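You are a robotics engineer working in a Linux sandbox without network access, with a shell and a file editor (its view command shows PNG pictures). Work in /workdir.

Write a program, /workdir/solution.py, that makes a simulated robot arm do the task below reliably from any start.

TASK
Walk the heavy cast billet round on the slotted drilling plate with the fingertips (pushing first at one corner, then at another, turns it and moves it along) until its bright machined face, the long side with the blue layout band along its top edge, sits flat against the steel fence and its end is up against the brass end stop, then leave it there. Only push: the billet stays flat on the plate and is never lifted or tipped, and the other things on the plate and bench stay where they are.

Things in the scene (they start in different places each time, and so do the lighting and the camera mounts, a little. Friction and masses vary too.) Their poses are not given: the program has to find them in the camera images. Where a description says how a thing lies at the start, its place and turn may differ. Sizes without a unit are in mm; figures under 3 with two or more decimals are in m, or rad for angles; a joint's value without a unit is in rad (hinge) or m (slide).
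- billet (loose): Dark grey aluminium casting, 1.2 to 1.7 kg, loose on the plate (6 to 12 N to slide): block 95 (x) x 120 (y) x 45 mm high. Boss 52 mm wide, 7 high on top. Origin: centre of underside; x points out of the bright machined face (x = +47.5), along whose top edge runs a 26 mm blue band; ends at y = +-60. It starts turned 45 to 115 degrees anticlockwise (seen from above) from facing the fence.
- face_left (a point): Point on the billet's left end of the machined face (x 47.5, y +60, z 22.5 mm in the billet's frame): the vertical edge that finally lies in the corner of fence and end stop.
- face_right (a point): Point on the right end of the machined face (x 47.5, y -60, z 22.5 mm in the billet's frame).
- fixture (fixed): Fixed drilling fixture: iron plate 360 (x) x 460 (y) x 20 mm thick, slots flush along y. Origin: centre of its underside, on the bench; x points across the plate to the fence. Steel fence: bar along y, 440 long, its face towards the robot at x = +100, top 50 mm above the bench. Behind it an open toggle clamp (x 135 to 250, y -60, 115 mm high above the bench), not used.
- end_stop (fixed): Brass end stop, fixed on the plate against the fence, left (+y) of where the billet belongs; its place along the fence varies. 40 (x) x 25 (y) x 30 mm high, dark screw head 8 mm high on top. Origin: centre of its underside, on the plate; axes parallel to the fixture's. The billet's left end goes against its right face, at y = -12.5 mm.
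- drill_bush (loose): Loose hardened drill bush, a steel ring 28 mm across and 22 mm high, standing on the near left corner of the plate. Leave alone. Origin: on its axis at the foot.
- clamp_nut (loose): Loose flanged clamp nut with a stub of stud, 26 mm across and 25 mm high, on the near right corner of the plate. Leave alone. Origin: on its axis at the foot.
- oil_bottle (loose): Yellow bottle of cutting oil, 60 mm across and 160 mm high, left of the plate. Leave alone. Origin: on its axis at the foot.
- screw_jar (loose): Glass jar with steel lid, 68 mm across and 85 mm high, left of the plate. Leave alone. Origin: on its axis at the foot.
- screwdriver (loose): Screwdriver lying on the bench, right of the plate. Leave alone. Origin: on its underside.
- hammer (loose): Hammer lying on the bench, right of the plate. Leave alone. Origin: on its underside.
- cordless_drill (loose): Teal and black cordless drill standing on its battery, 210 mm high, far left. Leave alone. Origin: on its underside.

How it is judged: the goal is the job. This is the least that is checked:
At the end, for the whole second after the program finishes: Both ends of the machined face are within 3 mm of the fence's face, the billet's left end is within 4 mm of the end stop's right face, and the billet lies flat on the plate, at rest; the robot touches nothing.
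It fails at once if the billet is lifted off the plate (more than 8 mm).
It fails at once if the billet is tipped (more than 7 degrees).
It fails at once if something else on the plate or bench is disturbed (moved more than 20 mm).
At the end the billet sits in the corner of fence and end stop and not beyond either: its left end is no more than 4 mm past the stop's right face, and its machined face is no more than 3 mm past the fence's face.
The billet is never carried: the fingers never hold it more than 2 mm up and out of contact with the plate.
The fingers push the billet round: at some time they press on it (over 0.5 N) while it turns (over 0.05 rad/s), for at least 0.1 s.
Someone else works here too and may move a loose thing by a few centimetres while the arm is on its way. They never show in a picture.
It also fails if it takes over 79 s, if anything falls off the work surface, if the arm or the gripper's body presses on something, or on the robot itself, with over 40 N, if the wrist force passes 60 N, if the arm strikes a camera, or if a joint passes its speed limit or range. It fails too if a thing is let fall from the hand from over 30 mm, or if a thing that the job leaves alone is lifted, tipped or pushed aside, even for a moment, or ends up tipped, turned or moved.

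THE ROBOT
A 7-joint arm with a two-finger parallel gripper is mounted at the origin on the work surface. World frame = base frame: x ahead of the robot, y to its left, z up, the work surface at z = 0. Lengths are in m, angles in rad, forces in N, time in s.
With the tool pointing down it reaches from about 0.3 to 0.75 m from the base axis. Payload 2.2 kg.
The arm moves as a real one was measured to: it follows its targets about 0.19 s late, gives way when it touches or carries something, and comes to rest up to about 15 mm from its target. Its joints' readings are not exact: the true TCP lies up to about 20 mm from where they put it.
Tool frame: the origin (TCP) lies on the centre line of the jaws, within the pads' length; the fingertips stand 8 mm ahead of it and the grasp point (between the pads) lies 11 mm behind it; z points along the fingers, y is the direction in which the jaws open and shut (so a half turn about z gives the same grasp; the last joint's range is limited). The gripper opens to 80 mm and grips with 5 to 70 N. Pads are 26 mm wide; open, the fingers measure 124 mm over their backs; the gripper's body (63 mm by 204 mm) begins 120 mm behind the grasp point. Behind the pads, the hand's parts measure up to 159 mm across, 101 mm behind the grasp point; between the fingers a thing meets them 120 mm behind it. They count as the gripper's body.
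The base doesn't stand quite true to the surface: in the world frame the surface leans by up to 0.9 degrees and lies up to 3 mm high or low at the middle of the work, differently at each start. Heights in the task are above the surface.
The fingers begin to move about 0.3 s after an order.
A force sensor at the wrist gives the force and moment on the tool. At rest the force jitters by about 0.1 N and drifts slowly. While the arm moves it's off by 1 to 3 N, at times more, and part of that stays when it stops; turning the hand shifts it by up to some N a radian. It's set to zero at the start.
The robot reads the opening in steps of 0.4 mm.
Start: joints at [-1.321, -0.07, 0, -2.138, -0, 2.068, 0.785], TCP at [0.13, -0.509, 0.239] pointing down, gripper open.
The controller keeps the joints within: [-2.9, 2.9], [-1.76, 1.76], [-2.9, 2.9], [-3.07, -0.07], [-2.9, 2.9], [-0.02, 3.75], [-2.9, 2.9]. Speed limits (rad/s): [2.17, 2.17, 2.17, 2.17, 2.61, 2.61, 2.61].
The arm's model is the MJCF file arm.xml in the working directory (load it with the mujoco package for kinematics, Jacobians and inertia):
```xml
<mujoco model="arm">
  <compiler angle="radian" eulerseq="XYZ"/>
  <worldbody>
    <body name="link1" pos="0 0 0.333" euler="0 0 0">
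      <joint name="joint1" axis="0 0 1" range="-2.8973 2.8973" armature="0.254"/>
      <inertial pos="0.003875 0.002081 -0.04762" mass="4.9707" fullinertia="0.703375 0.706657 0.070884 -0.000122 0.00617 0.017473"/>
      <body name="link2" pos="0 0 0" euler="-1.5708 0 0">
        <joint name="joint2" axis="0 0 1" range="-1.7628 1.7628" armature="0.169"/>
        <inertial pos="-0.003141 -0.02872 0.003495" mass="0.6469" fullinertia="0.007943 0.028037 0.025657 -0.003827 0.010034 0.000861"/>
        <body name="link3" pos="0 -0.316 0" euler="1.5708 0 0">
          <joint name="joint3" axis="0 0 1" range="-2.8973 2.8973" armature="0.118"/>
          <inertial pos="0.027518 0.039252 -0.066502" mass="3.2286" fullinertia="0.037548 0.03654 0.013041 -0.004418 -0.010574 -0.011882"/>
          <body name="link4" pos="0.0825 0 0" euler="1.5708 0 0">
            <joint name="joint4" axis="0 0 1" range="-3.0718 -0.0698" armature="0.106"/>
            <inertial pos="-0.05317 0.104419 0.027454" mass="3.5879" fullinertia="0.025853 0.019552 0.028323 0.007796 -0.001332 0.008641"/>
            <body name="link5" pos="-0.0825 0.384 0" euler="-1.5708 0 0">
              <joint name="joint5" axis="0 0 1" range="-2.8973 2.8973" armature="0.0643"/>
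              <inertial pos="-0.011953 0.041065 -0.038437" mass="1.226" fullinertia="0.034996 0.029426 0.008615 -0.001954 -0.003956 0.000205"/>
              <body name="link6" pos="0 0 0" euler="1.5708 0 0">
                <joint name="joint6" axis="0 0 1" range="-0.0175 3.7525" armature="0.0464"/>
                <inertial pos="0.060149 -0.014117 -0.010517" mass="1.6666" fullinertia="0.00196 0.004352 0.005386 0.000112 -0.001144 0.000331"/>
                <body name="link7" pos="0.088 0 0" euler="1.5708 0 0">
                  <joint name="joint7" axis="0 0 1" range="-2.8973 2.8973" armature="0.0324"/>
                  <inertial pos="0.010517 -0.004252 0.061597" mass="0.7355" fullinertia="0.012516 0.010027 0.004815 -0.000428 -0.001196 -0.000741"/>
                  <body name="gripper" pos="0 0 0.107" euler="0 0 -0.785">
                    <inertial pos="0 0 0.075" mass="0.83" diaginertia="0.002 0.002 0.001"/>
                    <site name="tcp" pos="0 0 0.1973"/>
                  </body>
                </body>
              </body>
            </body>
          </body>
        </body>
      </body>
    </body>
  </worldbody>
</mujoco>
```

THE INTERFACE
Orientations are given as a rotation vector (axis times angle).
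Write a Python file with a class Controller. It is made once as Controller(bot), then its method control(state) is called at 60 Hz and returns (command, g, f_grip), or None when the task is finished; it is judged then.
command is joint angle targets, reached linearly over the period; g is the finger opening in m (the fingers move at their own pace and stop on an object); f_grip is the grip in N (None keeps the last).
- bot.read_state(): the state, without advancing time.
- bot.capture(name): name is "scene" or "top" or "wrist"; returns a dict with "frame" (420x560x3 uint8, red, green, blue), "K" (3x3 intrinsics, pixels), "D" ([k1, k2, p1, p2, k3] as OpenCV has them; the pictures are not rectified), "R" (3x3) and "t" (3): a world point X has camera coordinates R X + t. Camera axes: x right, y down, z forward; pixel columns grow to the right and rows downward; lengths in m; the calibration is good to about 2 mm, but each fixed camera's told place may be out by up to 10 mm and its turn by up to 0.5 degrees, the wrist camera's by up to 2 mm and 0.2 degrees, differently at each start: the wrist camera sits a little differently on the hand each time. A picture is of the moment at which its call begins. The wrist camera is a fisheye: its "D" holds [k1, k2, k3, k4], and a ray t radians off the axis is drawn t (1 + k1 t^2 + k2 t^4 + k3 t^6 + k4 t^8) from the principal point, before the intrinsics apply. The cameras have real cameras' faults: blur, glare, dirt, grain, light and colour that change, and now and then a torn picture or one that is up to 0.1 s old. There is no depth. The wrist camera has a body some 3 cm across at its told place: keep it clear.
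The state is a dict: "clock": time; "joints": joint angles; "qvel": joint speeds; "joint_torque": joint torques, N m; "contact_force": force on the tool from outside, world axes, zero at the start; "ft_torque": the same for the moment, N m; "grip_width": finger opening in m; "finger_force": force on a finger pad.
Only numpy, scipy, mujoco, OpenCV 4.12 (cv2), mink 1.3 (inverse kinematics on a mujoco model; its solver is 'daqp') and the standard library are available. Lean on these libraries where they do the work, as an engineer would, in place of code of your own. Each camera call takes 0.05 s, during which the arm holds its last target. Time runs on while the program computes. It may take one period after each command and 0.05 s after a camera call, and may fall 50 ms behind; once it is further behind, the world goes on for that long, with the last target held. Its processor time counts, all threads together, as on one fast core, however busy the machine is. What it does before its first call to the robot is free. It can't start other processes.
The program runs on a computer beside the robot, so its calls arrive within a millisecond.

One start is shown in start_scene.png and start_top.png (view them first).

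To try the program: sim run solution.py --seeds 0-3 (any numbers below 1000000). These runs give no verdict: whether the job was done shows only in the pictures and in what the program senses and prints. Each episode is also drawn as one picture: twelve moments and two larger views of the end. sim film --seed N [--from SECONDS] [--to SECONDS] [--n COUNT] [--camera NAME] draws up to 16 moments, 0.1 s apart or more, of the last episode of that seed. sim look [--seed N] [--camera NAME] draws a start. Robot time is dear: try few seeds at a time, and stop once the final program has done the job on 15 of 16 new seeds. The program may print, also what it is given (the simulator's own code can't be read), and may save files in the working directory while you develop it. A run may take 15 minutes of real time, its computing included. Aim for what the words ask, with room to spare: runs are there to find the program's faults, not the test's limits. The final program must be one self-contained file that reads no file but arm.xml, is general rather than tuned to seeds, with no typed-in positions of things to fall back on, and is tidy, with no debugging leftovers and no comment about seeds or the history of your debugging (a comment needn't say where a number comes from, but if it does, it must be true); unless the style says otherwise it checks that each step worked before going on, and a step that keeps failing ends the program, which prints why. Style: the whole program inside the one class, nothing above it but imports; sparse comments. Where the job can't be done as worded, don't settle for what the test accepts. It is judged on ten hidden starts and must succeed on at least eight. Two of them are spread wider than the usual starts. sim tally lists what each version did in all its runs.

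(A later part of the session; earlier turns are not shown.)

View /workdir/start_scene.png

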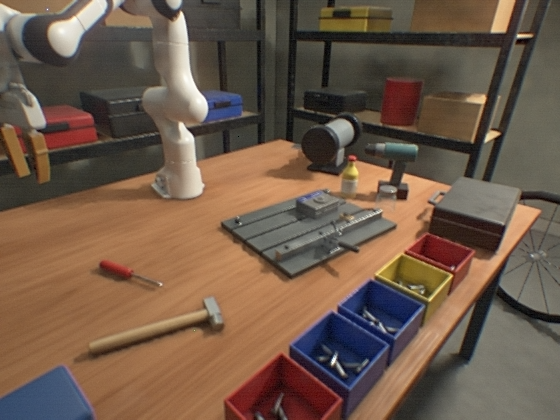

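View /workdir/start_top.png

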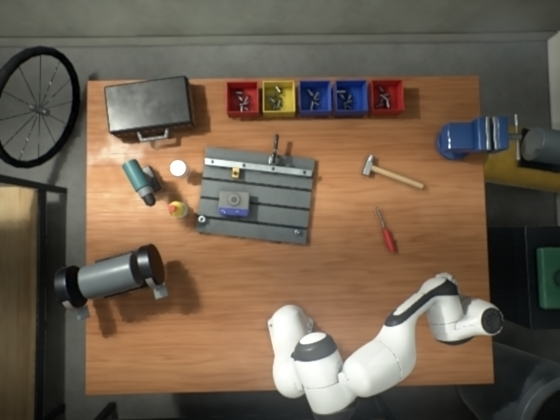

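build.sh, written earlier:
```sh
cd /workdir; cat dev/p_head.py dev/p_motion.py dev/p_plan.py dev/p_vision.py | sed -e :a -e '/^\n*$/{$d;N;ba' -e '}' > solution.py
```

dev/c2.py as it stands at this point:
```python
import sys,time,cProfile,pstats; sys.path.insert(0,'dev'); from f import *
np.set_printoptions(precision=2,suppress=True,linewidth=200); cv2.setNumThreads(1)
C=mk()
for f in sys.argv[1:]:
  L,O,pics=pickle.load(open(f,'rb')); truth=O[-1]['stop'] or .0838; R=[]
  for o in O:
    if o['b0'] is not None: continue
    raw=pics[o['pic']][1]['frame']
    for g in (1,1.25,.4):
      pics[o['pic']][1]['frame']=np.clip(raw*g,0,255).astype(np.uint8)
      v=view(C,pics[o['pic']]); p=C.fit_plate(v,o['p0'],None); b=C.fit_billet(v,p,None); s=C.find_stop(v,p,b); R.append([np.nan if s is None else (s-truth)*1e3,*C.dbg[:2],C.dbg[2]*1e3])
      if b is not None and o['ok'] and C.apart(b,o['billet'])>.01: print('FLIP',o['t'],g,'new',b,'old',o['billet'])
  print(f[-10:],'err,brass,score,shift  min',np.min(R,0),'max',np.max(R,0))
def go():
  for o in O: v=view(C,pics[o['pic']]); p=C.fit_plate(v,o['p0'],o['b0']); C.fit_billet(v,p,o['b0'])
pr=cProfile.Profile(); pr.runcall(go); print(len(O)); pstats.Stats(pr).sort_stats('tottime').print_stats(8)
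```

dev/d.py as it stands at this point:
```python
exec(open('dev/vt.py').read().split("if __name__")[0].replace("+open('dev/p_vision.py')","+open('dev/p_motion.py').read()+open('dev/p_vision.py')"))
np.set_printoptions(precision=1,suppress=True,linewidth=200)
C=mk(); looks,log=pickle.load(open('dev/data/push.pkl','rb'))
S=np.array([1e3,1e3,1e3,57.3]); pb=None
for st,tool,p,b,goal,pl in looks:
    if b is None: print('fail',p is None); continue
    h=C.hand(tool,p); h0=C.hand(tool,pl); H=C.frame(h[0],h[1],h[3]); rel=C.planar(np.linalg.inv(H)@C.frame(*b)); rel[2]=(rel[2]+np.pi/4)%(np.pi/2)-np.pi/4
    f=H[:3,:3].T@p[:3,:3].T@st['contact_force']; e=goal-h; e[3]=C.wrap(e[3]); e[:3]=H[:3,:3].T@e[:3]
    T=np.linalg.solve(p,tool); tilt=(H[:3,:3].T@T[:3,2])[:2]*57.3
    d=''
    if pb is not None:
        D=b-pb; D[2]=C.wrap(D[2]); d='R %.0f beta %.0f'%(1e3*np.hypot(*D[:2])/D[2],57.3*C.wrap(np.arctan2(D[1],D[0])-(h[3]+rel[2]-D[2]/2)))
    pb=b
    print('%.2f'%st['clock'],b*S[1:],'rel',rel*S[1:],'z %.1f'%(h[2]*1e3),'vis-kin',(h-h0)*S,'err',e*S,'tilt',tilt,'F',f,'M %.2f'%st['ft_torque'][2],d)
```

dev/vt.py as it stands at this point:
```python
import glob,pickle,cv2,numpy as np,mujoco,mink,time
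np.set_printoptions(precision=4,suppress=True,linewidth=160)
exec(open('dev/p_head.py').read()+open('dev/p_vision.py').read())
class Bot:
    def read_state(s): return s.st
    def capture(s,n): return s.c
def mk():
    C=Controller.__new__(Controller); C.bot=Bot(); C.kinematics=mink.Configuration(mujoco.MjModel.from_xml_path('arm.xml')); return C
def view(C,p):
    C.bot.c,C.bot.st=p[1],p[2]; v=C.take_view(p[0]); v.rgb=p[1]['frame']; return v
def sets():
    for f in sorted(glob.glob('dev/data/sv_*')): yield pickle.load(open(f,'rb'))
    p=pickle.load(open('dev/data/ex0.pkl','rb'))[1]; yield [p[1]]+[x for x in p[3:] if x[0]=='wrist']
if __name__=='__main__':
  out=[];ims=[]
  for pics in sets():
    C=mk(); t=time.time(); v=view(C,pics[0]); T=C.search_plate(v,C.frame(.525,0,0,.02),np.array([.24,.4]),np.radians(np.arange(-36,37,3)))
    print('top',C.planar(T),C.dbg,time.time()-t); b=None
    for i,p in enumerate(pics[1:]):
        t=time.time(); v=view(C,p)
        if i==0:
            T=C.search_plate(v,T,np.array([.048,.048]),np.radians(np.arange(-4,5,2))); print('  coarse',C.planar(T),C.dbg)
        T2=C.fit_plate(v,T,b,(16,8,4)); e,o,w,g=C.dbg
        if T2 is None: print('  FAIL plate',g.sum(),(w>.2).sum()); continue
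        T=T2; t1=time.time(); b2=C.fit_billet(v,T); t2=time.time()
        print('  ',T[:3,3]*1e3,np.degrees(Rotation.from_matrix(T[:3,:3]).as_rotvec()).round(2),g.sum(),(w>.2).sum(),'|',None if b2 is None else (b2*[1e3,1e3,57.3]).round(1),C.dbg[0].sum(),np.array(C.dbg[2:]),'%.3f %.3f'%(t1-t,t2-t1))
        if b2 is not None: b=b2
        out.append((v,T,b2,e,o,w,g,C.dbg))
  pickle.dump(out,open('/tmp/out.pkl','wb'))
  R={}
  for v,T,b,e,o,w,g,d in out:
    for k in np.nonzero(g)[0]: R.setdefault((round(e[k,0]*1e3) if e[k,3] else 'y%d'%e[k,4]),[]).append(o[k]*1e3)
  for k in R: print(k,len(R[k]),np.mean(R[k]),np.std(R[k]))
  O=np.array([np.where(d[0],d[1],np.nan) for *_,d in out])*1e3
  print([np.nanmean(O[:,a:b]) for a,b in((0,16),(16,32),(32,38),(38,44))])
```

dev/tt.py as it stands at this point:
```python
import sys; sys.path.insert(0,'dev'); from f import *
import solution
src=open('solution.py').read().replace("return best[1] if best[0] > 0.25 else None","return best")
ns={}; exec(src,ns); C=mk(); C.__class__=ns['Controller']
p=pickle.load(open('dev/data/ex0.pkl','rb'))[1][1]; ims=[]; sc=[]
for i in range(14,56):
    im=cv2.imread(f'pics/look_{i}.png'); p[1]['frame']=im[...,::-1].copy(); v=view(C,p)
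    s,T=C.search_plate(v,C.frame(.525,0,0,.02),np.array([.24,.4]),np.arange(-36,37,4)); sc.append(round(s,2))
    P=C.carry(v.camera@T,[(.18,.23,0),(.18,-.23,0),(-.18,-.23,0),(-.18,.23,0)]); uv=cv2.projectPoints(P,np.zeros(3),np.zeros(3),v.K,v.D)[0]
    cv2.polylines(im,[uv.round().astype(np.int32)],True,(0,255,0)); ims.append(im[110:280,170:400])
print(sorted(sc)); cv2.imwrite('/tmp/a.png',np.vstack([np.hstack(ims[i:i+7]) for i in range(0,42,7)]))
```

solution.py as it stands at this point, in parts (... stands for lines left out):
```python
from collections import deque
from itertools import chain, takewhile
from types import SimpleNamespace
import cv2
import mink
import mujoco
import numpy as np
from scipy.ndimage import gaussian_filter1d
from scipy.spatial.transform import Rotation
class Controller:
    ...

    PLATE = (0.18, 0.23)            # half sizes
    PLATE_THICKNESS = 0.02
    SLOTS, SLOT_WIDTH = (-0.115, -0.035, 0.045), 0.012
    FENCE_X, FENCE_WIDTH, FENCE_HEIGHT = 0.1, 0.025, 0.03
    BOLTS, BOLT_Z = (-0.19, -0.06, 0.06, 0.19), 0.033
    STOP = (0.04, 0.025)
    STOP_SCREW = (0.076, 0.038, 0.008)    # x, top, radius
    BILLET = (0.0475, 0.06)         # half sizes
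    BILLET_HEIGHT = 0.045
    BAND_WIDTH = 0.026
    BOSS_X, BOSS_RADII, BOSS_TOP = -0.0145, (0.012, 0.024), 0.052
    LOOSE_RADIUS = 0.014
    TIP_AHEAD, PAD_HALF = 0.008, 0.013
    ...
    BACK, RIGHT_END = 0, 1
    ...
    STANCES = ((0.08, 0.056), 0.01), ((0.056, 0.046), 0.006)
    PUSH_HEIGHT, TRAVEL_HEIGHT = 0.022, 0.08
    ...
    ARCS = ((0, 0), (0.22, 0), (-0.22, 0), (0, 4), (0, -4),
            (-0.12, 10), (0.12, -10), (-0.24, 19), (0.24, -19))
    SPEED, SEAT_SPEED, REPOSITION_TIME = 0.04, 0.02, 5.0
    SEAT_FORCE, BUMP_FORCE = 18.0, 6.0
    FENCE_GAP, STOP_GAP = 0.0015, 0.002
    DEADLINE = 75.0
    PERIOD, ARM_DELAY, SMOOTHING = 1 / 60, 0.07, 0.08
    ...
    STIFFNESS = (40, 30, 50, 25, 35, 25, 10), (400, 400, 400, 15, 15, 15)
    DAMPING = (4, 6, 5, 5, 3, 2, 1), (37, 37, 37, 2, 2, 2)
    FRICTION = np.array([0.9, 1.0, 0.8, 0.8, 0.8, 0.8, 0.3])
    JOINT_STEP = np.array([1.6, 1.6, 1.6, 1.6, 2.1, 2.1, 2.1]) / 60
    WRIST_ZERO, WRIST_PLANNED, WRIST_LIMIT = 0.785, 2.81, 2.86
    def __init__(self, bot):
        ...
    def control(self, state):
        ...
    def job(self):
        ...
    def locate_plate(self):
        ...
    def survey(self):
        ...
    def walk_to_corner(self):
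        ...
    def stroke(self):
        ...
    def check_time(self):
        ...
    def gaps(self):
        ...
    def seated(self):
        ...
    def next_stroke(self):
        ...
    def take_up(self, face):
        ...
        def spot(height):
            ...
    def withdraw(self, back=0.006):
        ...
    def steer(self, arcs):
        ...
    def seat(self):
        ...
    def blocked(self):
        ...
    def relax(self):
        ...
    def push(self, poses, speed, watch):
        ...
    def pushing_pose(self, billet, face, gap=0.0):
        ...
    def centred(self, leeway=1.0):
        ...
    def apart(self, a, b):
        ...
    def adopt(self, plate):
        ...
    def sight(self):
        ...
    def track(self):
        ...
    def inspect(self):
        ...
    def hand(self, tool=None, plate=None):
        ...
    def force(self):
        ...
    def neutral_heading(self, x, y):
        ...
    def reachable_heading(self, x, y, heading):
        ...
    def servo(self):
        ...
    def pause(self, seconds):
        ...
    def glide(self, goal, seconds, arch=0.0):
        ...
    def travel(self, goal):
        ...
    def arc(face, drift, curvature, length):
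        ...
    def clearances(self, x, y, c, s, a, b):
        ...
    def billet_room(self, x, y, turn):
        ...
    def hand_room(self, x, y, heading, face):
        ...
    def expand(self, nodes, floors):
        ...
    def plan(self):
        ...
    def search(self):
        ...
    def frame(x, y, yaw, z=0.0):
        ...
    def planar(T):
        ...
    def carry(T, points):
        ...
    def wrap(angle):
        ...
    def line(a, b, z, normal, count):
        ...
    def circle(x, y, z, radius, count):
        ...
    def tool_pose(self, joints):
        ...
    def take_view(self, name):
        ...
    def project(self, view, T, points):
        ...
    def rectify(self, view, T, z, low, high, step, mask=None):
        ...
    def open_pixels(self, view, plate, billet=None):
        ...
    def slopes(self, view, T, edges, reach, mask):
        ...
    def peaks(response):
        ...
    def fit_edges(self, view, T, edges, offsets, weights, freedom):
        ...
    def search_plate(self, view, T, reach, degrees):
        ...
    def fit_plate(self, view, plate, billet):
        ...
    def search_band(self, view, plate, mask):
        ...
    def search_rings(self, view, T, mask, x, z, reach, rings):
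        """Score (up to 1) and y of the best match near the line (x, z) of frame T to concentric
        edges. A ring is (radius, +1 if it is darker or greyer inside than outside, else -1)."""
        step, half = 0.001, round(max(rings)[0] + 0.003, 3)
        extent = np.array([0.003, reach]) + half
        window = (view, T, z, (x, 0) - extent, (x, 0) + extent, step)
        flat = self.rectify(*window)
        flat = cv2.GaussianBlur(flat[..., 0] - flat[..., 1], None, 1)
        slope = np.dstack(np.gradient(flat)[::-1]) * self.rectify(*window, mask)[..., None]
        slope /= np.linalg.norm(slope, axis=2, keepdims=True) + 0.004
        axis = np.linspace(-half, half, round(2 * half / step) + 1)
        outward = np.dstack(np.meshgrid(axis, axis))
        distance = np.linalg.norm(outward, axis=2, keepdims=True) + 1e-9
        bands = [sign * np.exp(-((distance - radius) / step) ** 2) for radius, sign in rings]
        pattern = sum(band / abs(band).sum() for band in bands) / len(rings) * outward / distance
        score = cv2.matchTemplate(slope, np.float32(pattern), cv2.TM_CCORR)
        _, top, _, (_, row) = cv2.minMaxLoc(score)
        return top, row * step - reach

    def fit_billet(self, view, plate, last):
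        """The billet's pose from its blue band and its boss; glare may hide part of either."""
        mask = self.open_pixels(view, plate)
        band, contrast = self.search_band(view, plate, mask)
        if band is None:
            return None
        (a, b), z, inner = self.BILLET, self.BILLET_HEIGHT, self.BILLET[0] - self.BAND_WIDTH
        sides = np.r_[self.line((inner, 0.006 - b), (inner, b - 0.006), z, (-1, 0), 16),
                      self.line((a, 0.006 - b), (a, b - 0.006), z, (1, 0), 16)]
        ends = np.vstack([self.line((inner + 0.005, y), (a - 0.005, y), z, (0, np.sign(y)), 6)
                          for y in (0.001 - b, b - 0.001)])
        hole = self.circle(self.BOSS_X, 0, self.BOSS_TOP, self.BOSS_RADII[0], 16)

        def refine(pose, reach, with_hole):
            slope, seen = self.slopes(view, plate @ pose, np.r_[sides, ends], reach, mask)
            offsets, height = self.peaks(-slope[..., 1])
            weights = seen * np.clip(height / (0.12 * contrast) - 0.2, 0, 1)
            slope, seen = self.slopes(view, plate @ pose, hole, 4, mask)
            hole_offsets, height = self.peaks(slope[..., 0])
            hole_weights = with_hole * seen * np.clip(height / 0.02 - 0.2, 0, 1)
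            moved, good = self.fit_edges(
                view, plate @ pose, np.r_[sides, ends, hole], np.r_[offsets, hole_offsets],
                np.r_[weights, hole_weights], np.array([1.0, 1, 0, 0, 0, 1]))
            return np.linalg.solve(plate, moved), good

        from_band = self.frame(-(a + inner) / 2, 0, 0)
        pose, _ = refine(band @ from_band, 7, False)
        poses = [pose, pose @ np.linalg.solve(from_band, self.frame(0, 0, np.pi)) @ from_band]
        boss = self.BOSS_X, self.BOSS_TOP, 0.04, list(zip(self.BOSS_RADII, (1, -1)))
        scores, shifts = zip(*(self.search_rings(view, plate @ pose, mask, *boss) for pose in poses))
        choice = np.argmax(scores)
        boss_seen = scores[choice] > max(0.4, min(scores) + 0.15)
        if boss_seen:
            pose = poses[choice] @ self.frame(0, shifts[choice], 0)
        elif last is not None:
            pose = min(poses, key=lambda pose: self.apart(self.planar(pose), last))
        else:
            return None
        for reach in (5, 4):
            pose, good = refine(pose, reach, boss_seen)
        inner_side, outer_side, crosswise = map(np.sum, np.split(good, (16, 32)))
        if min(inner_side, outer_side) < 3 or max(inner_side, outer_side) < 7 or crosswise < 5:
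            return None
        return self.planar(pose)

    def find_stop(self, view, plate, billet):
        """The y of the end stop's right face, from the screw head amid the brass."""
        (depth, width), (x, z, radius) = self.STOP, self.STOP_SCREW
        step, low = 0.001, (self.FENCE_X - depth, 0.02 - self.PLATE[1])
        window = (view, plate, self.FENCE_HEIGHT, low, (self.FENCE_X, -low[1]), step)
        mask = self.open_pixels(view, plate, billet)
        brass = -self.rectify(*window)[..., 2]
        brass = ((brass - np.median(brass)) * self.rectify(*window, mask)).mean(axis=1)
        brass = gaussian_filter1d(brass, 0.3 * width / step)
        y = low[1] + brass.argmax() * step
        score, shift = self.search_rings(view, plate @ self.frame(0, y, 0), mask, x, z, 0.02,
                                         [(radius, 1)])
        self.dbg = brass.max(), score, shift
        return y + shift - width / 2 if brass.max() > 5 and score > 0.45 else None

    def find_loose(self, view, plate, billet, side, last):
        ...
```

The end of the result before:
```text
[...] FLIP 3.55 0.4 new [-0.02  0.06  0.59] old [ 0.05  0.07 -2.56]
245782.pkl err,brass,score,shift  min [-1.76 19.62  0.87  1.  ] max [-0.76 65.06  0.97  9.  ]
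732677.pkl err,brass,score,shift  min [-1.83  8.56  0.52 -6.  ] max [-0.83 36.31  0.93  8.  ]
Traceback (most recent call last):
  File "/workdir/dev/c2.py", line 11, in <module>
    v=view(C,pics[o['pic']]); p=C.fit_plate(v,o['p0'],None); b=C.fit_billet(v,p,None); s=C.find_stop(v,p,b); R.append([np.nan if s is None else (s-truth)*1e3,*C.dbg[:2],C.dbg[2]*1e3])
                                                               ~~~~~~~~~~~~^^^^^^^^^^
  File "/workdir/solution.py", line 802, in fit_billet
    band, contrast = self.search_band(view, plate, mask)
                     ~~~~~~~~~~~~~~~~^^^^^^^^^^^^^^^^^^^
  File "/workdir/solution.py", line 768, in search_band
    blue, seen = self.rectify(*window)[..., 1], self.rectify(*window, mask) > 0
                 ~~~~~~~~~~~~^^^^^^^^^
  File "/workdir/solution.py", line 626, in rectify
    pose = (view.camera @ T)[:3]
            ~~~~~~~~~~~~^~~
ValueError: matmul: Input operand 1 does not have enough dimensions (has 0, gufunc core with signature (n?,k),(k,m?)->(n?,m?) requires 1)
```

```bash
cd /workdir; sed -i "s/p=C.fit_plate(v,o\['p0'\],None); b=/p=C.fit_plate(v,o['p0'],None)\n      if p is None: print('noplate',g); continue\n      b=/" dev/c2.py; export OMP_NUM_THREADS=1 OPENBLAS_NUM_THREADS=1; python dev/c2.py dev/data/run_* dev/old/run_* | grep -v FLIP
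```

```text
791845.pkl err,brass,score,shift  min [-1.02 11.88  0.93  3.  ] max [-1.02 37.41  0.95  3.  ]
245782.pkl err,brass,score,shift  min [-1.76 19.62  0.87  1.  ] max [-0.76 65.06  0.97  9.  ]
732677.pkl err,brass,score,shift  min [-1.83  8.56  0.52 -6.  ] max [-0.83 36.31  0.93  8.  ]
noplate 1.25
418979.pkl err,brass,score,shift  min [-3.3  15.57  0.9   3.  ] max [-2.3  63.69  0.96  6.  ]
916097.pkl err,brass,score,shift  min [-2.19  8.73  0.94  1.  ] max [-2.19 27.64  0.95  1.  ]
744009.pkl err,brass,score,shift  min [-2.52 24.73  0.94  3.  ] max [-2.52 61.59  0.94  6.  ]
724405.pkl err,brass,score,shift  min [-1.09 20.16  0.94  3.  ] max [-1.09 62.91  0.95  3.  ]
325546.pkl err,brass,score,shift  min [-1.7  15.44  0.92  2.  ] max [-1.7  48.1   0.92  2.  ]
175696.pkl err,brass,score,shift  min [-1.7  21.65  0.91  2.  ] max [-1.7  62.05  0.92  2.  ]
408372.pkl err,brass,score,shift  min [-2.98 19.05  0.91  2.  ] max [-2.98 47.85  0.91  5.  ]
050442.pkl err,brass,score,shift  min [-2.82 24.58  0.83  4.  ] max [-2.82 72.31  0.84  4.  ]
574570.pkl err,brass,score,shift  min [-1.48 25.49  0.96  1.  ] max [-1.48 63.54  0.96  3.  ]
46
         372454 function calls in 2.469 seconds

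   Ordered by: internal time
   List reduced from 260 to 8 due to restriction <8>

   ncalls  tottime  percall  cumtime  percall filename:lineno(function)
       92    0.760    0.008    0.760    0.008 {matchTemplate}
     3726    0.225    0.000    0.225    0.000 {remap}
      276    0.150    0.001    0.150    0.001 {initUndistortRectifyMap}
      276    0.075    0.000    0.174    0.001 /workdir/solution.py:681(fit_edges)
      690    0.068    0.000    0.596    0.001 /workdir/solution.py:657(slopes)
       46    0.046    0.001    0.161    0.004 /workdir/solution.py:605(take_view)
     3450    0.043    0.000    0.169    0.000 /workdir/solution.py:666(<genexpr>)
```

```bash
cd /workdir; python - <<'E'
def sub(s,a,b):
    assert a in s,a
    return s.replace(a,b)
s=open('dev/p_vision.py').read()
s=sub(s,"        self.dbg = brass.max(), score, shift\n","")
s=sub(s,"        score = cv2.matchTemplate(slope, np.float32(pattern), cv2.TM_CCORR)\n","        score = sum(cv2.matchTemplate(slope[..., i], np.float32(pattern[..., i]), cv2.TM_CCORR)\n                    for i in (0, 1))\n")
s=sub(s,"        scores, shifts = zip(*(self.search_rings(view, plate @ pose, mask, *boss) for pose in poses))","        scores, shifts = zip(*(self.search_rings(view, plate @ p, mask, *boss) for p in poses))")
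s=sub(s,"scores[choice] > max(0.4, min(scores) + 0.15)","scores[choice] > max(0.5, min(scores) + 0.15)")
open('dev/p_vision.py','w').write(s)
s=open('dev/p_head.py').read()
s=sub(s,"(0.076, 0.038, 0.008)    # x, top, radius","(0.076, 0.034, 0.008)    # x, mid-height, radius"); open('dev/p_head.py','w').write(s)
E
sh dev/build.sh; awk 'length>100{print FILENAME": "FNR}' solution.py; grep -n dbg solution.py; export OMP_NUM_THREADS=1 OPENBLAS_NUM_THREADS=1; sed -i 's/if not o\[.moving.\]:/if o["b0"] is None:/' dev/replay.py; python dev/replay.py 1 dev/data/run_* dev/old/run_*; mv dev/data/run_* dev/old;  sim run dev/logged.py --seeds 120,123,136 | grep -v drawn
```

```text
791845.pkl n=37 fail [0, 0] change med 0.2 top [0.6 1.4] | boss right 0.68 wrong 0.47 | stop err [-1. -0.] score 9.00 survey 2/2 | 0.078 s
245782.pkl n=43 fail [0, 1] change med 0.3 top [  0.9 313.9] | boss right 0.27 wrong 0.45 | stop err [-0.8  0.2] score 9.00 survey 14/14 | 0.073 s
732677.pkl n=36 fail [0, 0] change med 0.1 top [0.8 0.8] | boss right 0.81 wrong 0.31 | stop err [-0.8  0.2] score 9.00 survey 4/4 | 0.083 s
418979.pkl n=62 fail [0, 6] change med 0.8 top [1.2 1.3] | boss right 0.24 wrong 0.25 | stop err [-2.3 -1.3] score 9.00 survey 13/13 | 0.081 s
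916097.pkl n=42 fail [0, 0] change med 0.2 top [1.1 1.2] | boss right 0.65 wrong 0.40 | stop err [-1.2 -1.2] score 9.00 survey 1/1 | 0.081 s
744009.pkl n=55 fail [0, 0] change med 0.4 top [1.  2.2] | boss right 0.63 wrong 0.34 | stop err [-0.5 -0.5] score 9.00 survey 1/1 | 0.057 s
724405.pkl n=26 fail [0, 0] change med 0.2 top [0.6 1. ] | boss right 0.67 wrong 0.41 | stop err [-0.1 -0.1] score 9.00 survey 1/1 | 0.049 s
325546.pkl n=28 fail [0, 0] change med 0.2 top [1.  1.2] | boss right 0.82 wrong 0.34 | stop err [-0.7 -0.7] score 9.00 survey 1/1 | 0.080 s
175696.pkl n=35 fail [0, 0] change med 0.3 top [0.5 0.8] | boss right 0.68 wrong 0.40 | stop err [-0.7 -0.7] score 9.00 survey 1/1 | 0.051 s
408372.pkl n=52 fail [0, 0] change med 0.2 top [0.9 1. ] | boss right 0.68 wrong 0.51 | stop err [-2. -2.] score 9.00 survey 1/1 | 0.055 s
050442.pkl n=37 fail [0, 0] change med 0.3 top [0.9 1.9] | boss right 0.73 wrong 0.41 | stop err [-0.8 -0.8] score 9.00 survey 1/1 | 0.053 s
574570.pkl n=46 fail [0, 0] change med 0.2 top [0.8 0.9] | boss right 0.65 wrong 0.33 | stop err [-0.5 -0.5] score 9.00 survey 1/1 | 0.055 s
seed 120: ran (41.65 s, 0.2 s of it while the program computed)
  peaks (forces smoothed over 0.04 s; joint_speed as a share of its limit): {'wrist_N': 19.4, 'joint_speed': 0.7}
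  printed:
    2.5 [ -36.3 -123.2 -104.9] [ 90.5 206.4 267. ] 2 [[-0.24, 19.0, 0.08]]
    10.8 [-58.8 -54.7 -17.6] [ 95.4 131.7  94.4] 0 [[0.0, 4.0, 0.08]]
    19.9 [ 23.  -66.8   0.6] [30.1 28.9 88.8] 0 []
    22.4 [ 52.2 -66.7   0. ] [ 0.3  0.3 89.1] 1 []
    31.8 [51.2 23.8 -0.9] [0.3 2.2 0. ] 0 []
    Seated: gaps to the fence -0.7 and 0.1 mm, to the stop 1.3 mm
    dev/data/run_20389990804.pkl stop 83.0 [array([-140.,  178.]), array([-132., -200.])] unseen 2 of 52
seed 123: ran (23.92 s, 0.17 s of it while the program computed)
  peaks (forces smoothed over 0.04 s; joint_speed as a share of its limit): {'wrist_N': 19.17, 'joint_speed': 0.67}
  printed:
    2.5 [-82.1 -51.2   5.6] [140.7 129.   89.4] 0 [[0.22, 0.0, 0.09], [0.12, -10.0, 0.01]]
    9.4 [ 15.3 -22.7   0. ] [37.2 37.2 65.2] 0 []
    11.9 [ 52.1 -24.6   0.4] [ 0.7 -0.  66.8] 1 []
    Seated: gaps to the fence 0.2 and 1.1 mm, to the stop 0.4 mm
    dev/data/run_20342076079.pkl stop 102.6 [array([-126.,  182.]), array([-118., -194.])] unseen 0 of 29
seed 136: ran (28.32 s, 0.11 s of it while the program computed)
  peaks (forces smoothed over 0.04 s; joint_speed as a share of its limit): {'wrist_N': 18.81, 'joint_speed': 0.69}
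  printed:
    2.8 [-19.2  56.9  33.7] [112.9  46.4 -55.7] 3 [[0.0, -4.0, 0.05], [0.24, -19.0, 0.02]]
    9.5 [10.9 -6.9 -0.1] [41.5 41.7 24.5] 0 []
    17.5 [53.  -5.6 -0. ] [-0.5 -0.5 23.1] 1 []
    Seated: gaps to the fence -0.1 and 0.5 mm, to the stop -0.0 mm
    dev/data/run_20346662133.pkl stop 78.2 [array([-150.,  190.]), array([-128., -190.])] unseen 0 of 30
3 run
```

```bash
cd /workdir; md5sum solution.py; sim run solution.py --seeds 500-507 | grep -v drawn
```

```text
4fe50683f0161b72372df4c5a74101ae  solution.py
seed 500: ran (29.5 s, 0.08 s of it while the program computed)
  peaks (forces smoothed over 0.04 s; joint_speed as a share of its limit): {'wrist_N': 19.38, 'joint_speed': 0.7}
  printed:
    Seated: gaps to the fence 0.2 and 0.6 mm, to the stop 0.1 mm
seed 501: ran (30.47 s)
  peaks (forces smoothed over 0.04 s; joint_speed as a share of its limit): {'wrist_N': 18.76, 'joint_speed': 0.71}
  printed:
    Seated: gaps to the fence -0.1 and 0.6 mm, to the stop 0.1 mm
seed 502: ran (40.55 s)
  peaks (forces smoothed over 0.04 s; joint_speed as a share of its limit): {'wrist_N': 20.01, 'joint_speed': 0.7}
  printed:
    Seated: gaps to the fence 0.0 and 0.6 mm, to the stop -0.2 mm
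seed 503: ran (22.5 s, 0.08 s of it while the program computed)
  peaks (forces smoothed over 0.04 s; joint_speed as a share of its limit): {'wrist_N': 18.82, 'joint_speed': 0.66}
  printed:
    Seated: gaps to the fence -0.4 and 0.4 mm, to the stop -0.3 mm
seed 504: ran (33.77 s)
  peaks (forces smoothed over 0.04 s; joint_speed as a share of its limit): {'wrist_N': 18.68, 'joint_speed': 0.75}
  printed:
    Seated: gaps to the fence -0.5 and 0.2 mm, to the stop 0.1 mm
seed 505: ran (32.53 s, 0.13 s of it while the program computed)
  peaks (forces smoothed over 0.04 s; joint_speed as a share of its limit): {'wrist_N': 18.94, 'joint_speed': 0.74}
  printed:
    Seated: gaps to the fence 0.1 and 1.1 mm, to the stop 0.5 mm
seed 506: ran (21.87 s)
  peaks (forces smoothed over 0.04 s; joint_speed as a share of its limit): {'wrist_N': 19.41, 'joint_speed': 0.69}
  printed:
    Seated: gaps to the fence -0.4 and -0.5 mm, to the stop -2.0 mm
seed 507: ran (33.45 s, 0.18 s of it while the program computed)
  peaks (forces smoothed over 0.04 s; joint_speed as a share of its limit): {'wrist_N': 19.37, 'joint_speed': 0.72}
  printed:
    Seated: gaps to the fence 0.0 and 0.3 mm, to the stop 0.4 mm
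8 run
```

```bash
cd /workdir; sim run solution.py --seeds 508-515 | grep -v drawn; python - <<'E'
import glob,cv2,numpy as np,os
ims=[]
for s in range(500,516):
    a=cv2.imread(max(glob.glob(f'pics/film_*_{s}.png'),key=os.path.getmtime))[675:,:600]
    a=cv2.resize(a[100:270,215:385],None,fx=2.4,fy=2.4,interpolation=cv2.INTER_CUBIC); cv2.putText(a,str(s),(5,20),0,.7,(255,255,255),2); ims.append(a)
cv2.imwrite('/tmp/a.png',np.vstack([np.hstack(ims[i:i+4]) for i in range(0,16,4)]))
E
sim film --seed 506 --camera top --n 2
```

View /tmp/a.png

```text
seed 508: ran (26.15 s, 0.1 s of it while the program computed)
  peaks (forces smoothed over 0.04 s; joint_speed as a share of its limit): {'wrist_N': 19.4, 'joint_speed': 0.76}
  printed:
    Seated: gaps to the fence 0.4 and 1.0 mm, to the stop 0.4 mm
seed 509: ran (22.46 s, 0.09 s of it while the program computed)
  peaks (forces smoothed over 0.04 s; joint_speed as a share of its limit): {'wrist_N': 18.9, 'joint_speed': 0.67}
  printed:
    Seated: gaps to the fence 0.1 and 0.5 mm, to the stop 0.1 mm
seed 510: ran (29.69 s, 0.11 s of it while the program computed)
  peaks (forces smoothed over 0.04 s; joint_speed as a share of its limit): {'wrist_N': 19.85, 'joint_speed': 0.77}
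  printed:
    Seated: gaps to the fence 0.9 and 0.8 mm, to the stop -0.4 mm
seed 511: ran (38.91 s, 0.07 s of it while the program computed)
  peaks (forces smoothed over 0.04 s; joint_speed as a share of its limit): {'wrist_N': 19.26, 'joint_speed': 0.74}
  printed:
    Seated: gaps to the fence -0.6 and -0.8 mm, to the stop 0.6 mm
seed 512: ran (35.05 s)
  peaks (forces smoothed over 0.04 s; joint_speed as a share of its limit): {'wrist_N': 19.01, 'joint_speed': 0.7}
  printed:
    Seated: gaps to the fence 0.1 and 0.1 mm, to the stop 1.9 mm
seed 513: ran (34.91 s, 0.21 s of it while the program computed)
  peaks (forces smoothed over 0.04 s; joint_speed as a share of its limit): {'wrist_N': 18.44, 'joint_speed': 0.75}
  printed:
    Seated: gaps to the fence 0.2 and 0.4 mm, to the stop 1.5 mm
seed 514: ran (39.48 s, 0.3 s of it while the program computed)
  peaks (forces smoothed over 0.04 s; joint_speed as a share of its limit): {'wrist_N': 19.29, 'joint_speed': 0.73}
  printed:
    Seated: gaps to the fence 0.1 and 0.8 mm, to the stop 0.5 mm
seed 515: ran (40.44 s, 0.38 s of it while the program computed)
  peaks (forces smoothed over 0.04 s; joint_speed as a share of its limit): {'wrist_N': 20.49, 'joint_speed': 0.7}
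  printed:
    Seated: gaps to the fence 0.2 and 0.3 mm, to the stop 0.5 mm
8 run
picture: /workdir/pics/part_0_506.png
```

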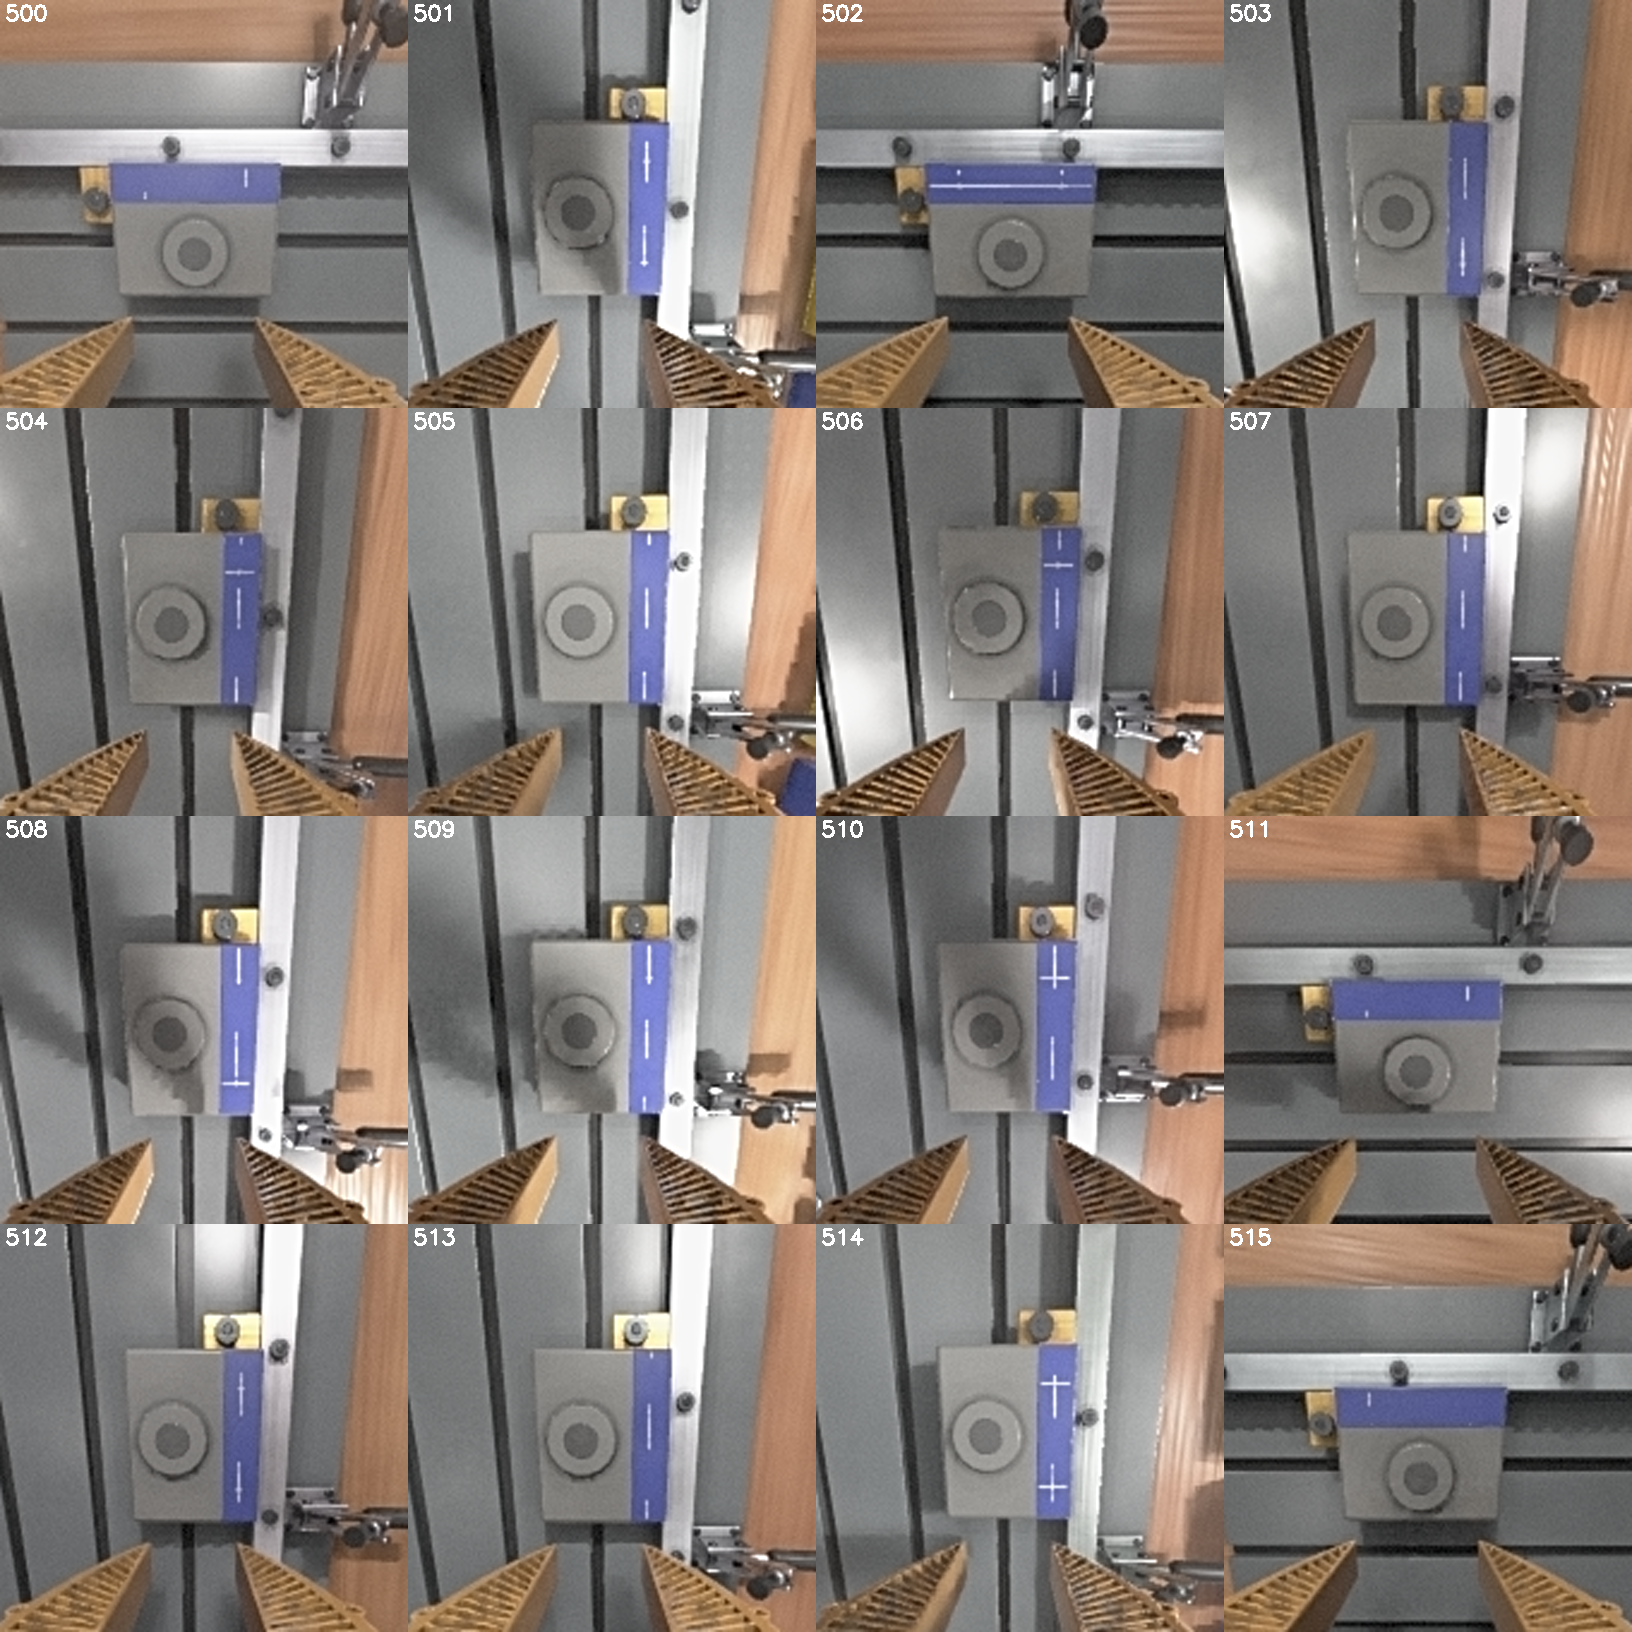

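```bash
cd /workdir; F=$(for s in $(seq 500 515); do sim film --seed $s --camera top --n 2 | cut -d' ' -f2; done); python - $F <<'E'
import cv2,numpy as np,sys
ims=[]
for f in sys.argv[1:]:
    a=cv2.imread(f); h,w=a.shape[:2]; W=round(h*4/3); A,B=a[:,:W],a[:,W:2*W]
    g=lambda x:cv2.cvtColor(x,cv2.COLOR_BGR2GRAY)
    o=np.dstack([g(B),g(B),g(A)])[int(.25*h):int(.68*h),int(.18*W):int(.8*W)]; o=cv2.resize(o,(480,250),interpolation=cv2.INTER_CUBIC); cv2.putText(o,f[-7:-4],(4,16),0,.5,(0,255,255)); ims.append(o)
print(a.shape); cv2.imwrite('/tmp/a.png',np.vstack([np.hstack(ims[i:i+4]) for i in range(0,16,4)]))
E
sim tally solution.py; md5sum solution.py; wc -l solution.py; grep -n '#' solution.py; grep -n 'open(\|print' solution.py
```

View /tmp/a.png

```text
(450, 1200, 3)
version 1, dev/explore.py: 1 runs, on seeds 0; peak wrist force 2 N, highest fall 0 mm, largest shift of a thing to be left alone 0 mm
version 2, dev/survey.py: 11 runs, on seeds 1-11; peak wrist force 2 N, highest fall 0 mm, largest shift of a thing to be left alone 0 mm
version 3, dev/exp.py: 1 runs, on seeds 2; peak wrist force 38 N, highest fall 0 mm, largest shift of a thing to be left alone 0 mm
version 4, dev/logged.py: 4 runs, on seeds 2-5; peak wrist force 18 N, highest fall 0 mm, largest shift of a thing to be left alone 0 mm
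version 5, dev/logged.py: 4 runs, on seeds 2-5; peak wrist force 20 N, highest fall 0 mm, largest shift of a thing to be left alone 0 mm
version 6, dev/logged.py: 8 runs, on seeds 0-1,6-11; peak wrist force 20 N, highest fall 0 mm, largest shift of a thing to be left alone 0 mm
version 7, dev/logged.py: 4 runs, on seeds 117,120,123,136; peak wrist force 19 N, highest fall 0 mm, largest shift of a thing to be left alone 0 mm
version 8, dev/logged.py: 3 runs, on seeds 120,123,136; peak wrist force 19 N, highest fall 0 mm, largest shift of a thing to be left alone 0 mm
version 9, solution.py as it stands: 16 runs, on seeds 500-515; peak wrist force 20 N, highest fall 0 mm, largest shift of a thing to be left alone 0 mm
4fe50683f0161b72372df4c5a74101ae  solution.py
881 solution.py
20:    PLATE = (0.18, 0.23)            # half sizes
26:    STOP_SCREW = (0.076, 0.034, 0.008)    # x, mid-height, radius
27:    BILLET = (0.0475, 0.06)         # half sizes
34:    # Faces are numbered by the way a push on them drives the billet, in quarter turns from its x.
36:    # ((opening on a long side, opening on an end), gap left on coming down): usual, then narrow
39:    # (drift angle, curvature) of the billet's centre that two fingertips can hold it to
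48:    # The arm's impedance, identified from its torques: per joint, then at the flange.
89:    # The job
261:            # Leaning a little towards the fence keeps the billet on it.
280:            # Touch places the stop's face more exactly than the survey picture does.
327:    # Looking
349:        # A stale picture would show as a jump in the hand's pose, so follow it only slowly.
372:    # Arm
436:        # The bottle and the jar stand just off the plate's left edge.
441:    # Planning
481:        # The wide parts above the fingers must stay short of the bottle, left of the plate.
569:    # Geometry
603:    # Pictures
729:        # The fence's bolt heads show as dark bars, as wide as the slots but across them.
96:            print("Seated: gaps to the fence {:.1f} and {:.1f} mm, to the stop {:.1f} mm".format(
99:            print(f"Giving up at {self.state['clock']:.1f} s: {reason}")
```

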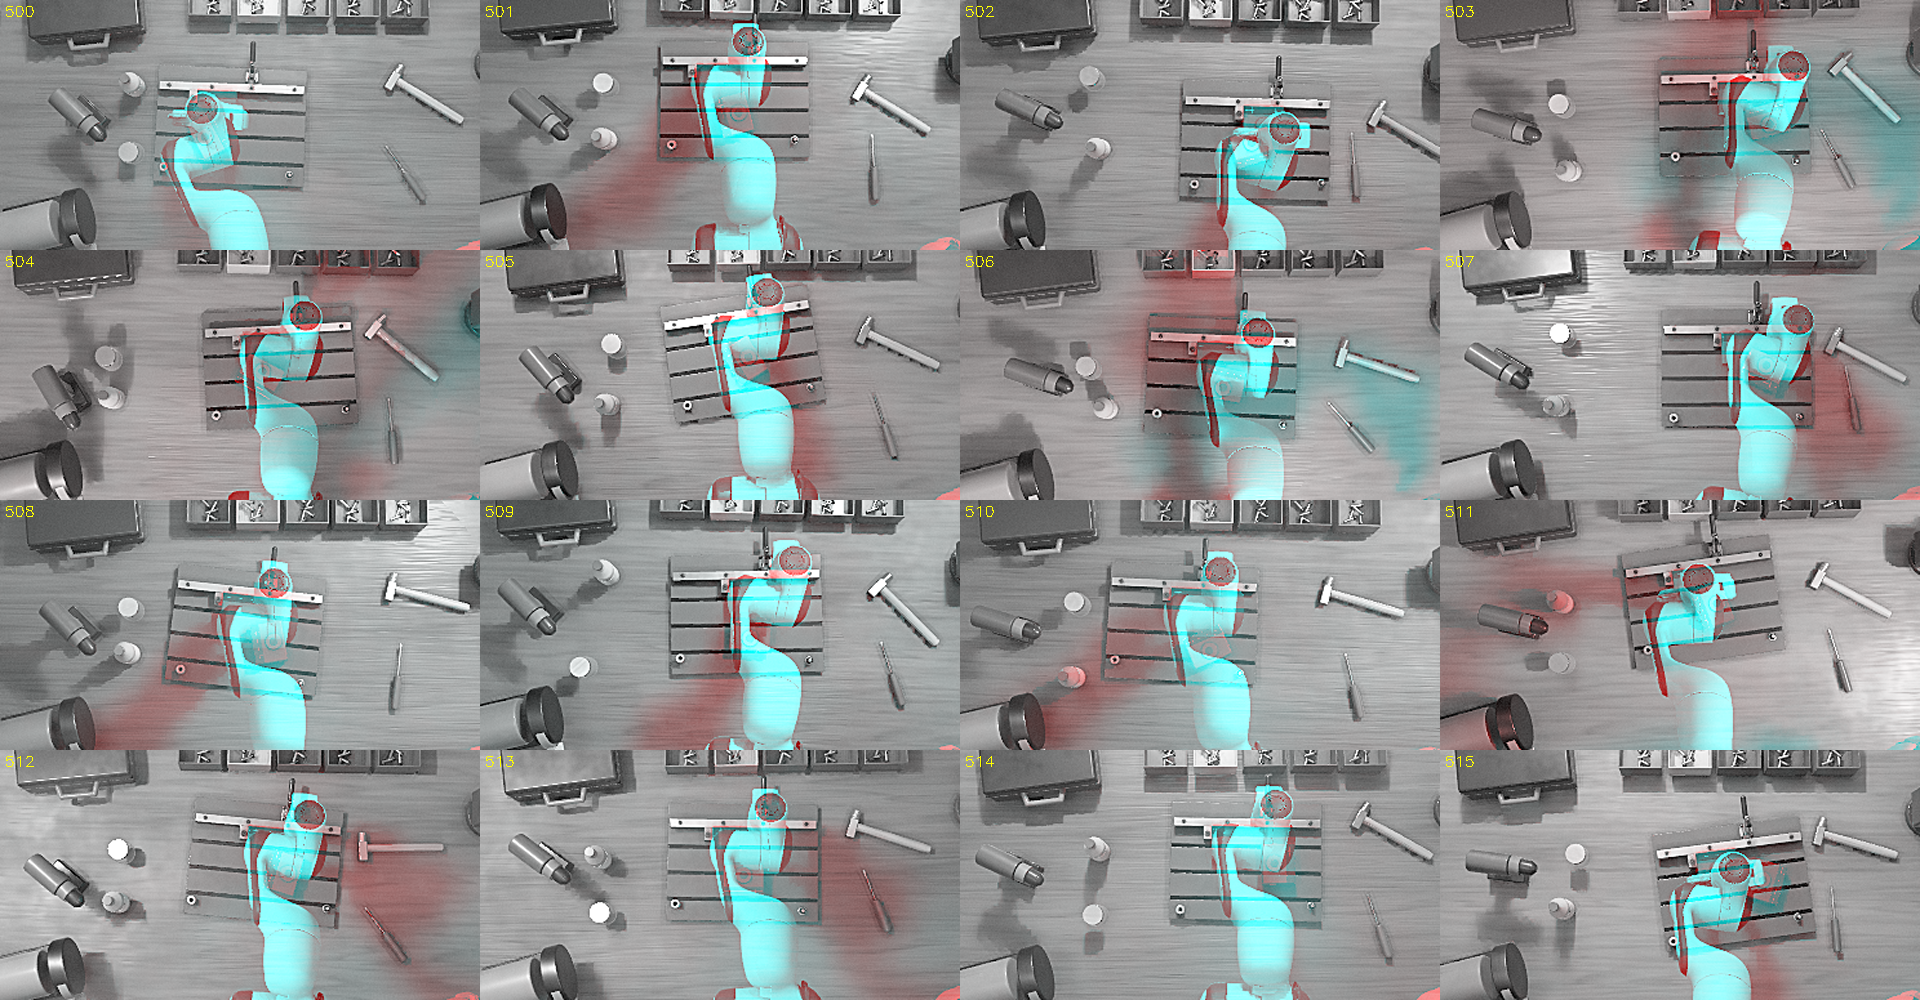

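```bash
cd /workdir; rm -rf dev/old dev/data __pycache__ dev/__pycache__; md5sum solution.py; ls
```

```text
4fe50683f0161b72372df4c5a74101ae  solution.py
arm.xml
dev
pics
solution.py
start_scene.png
start_top.png
```

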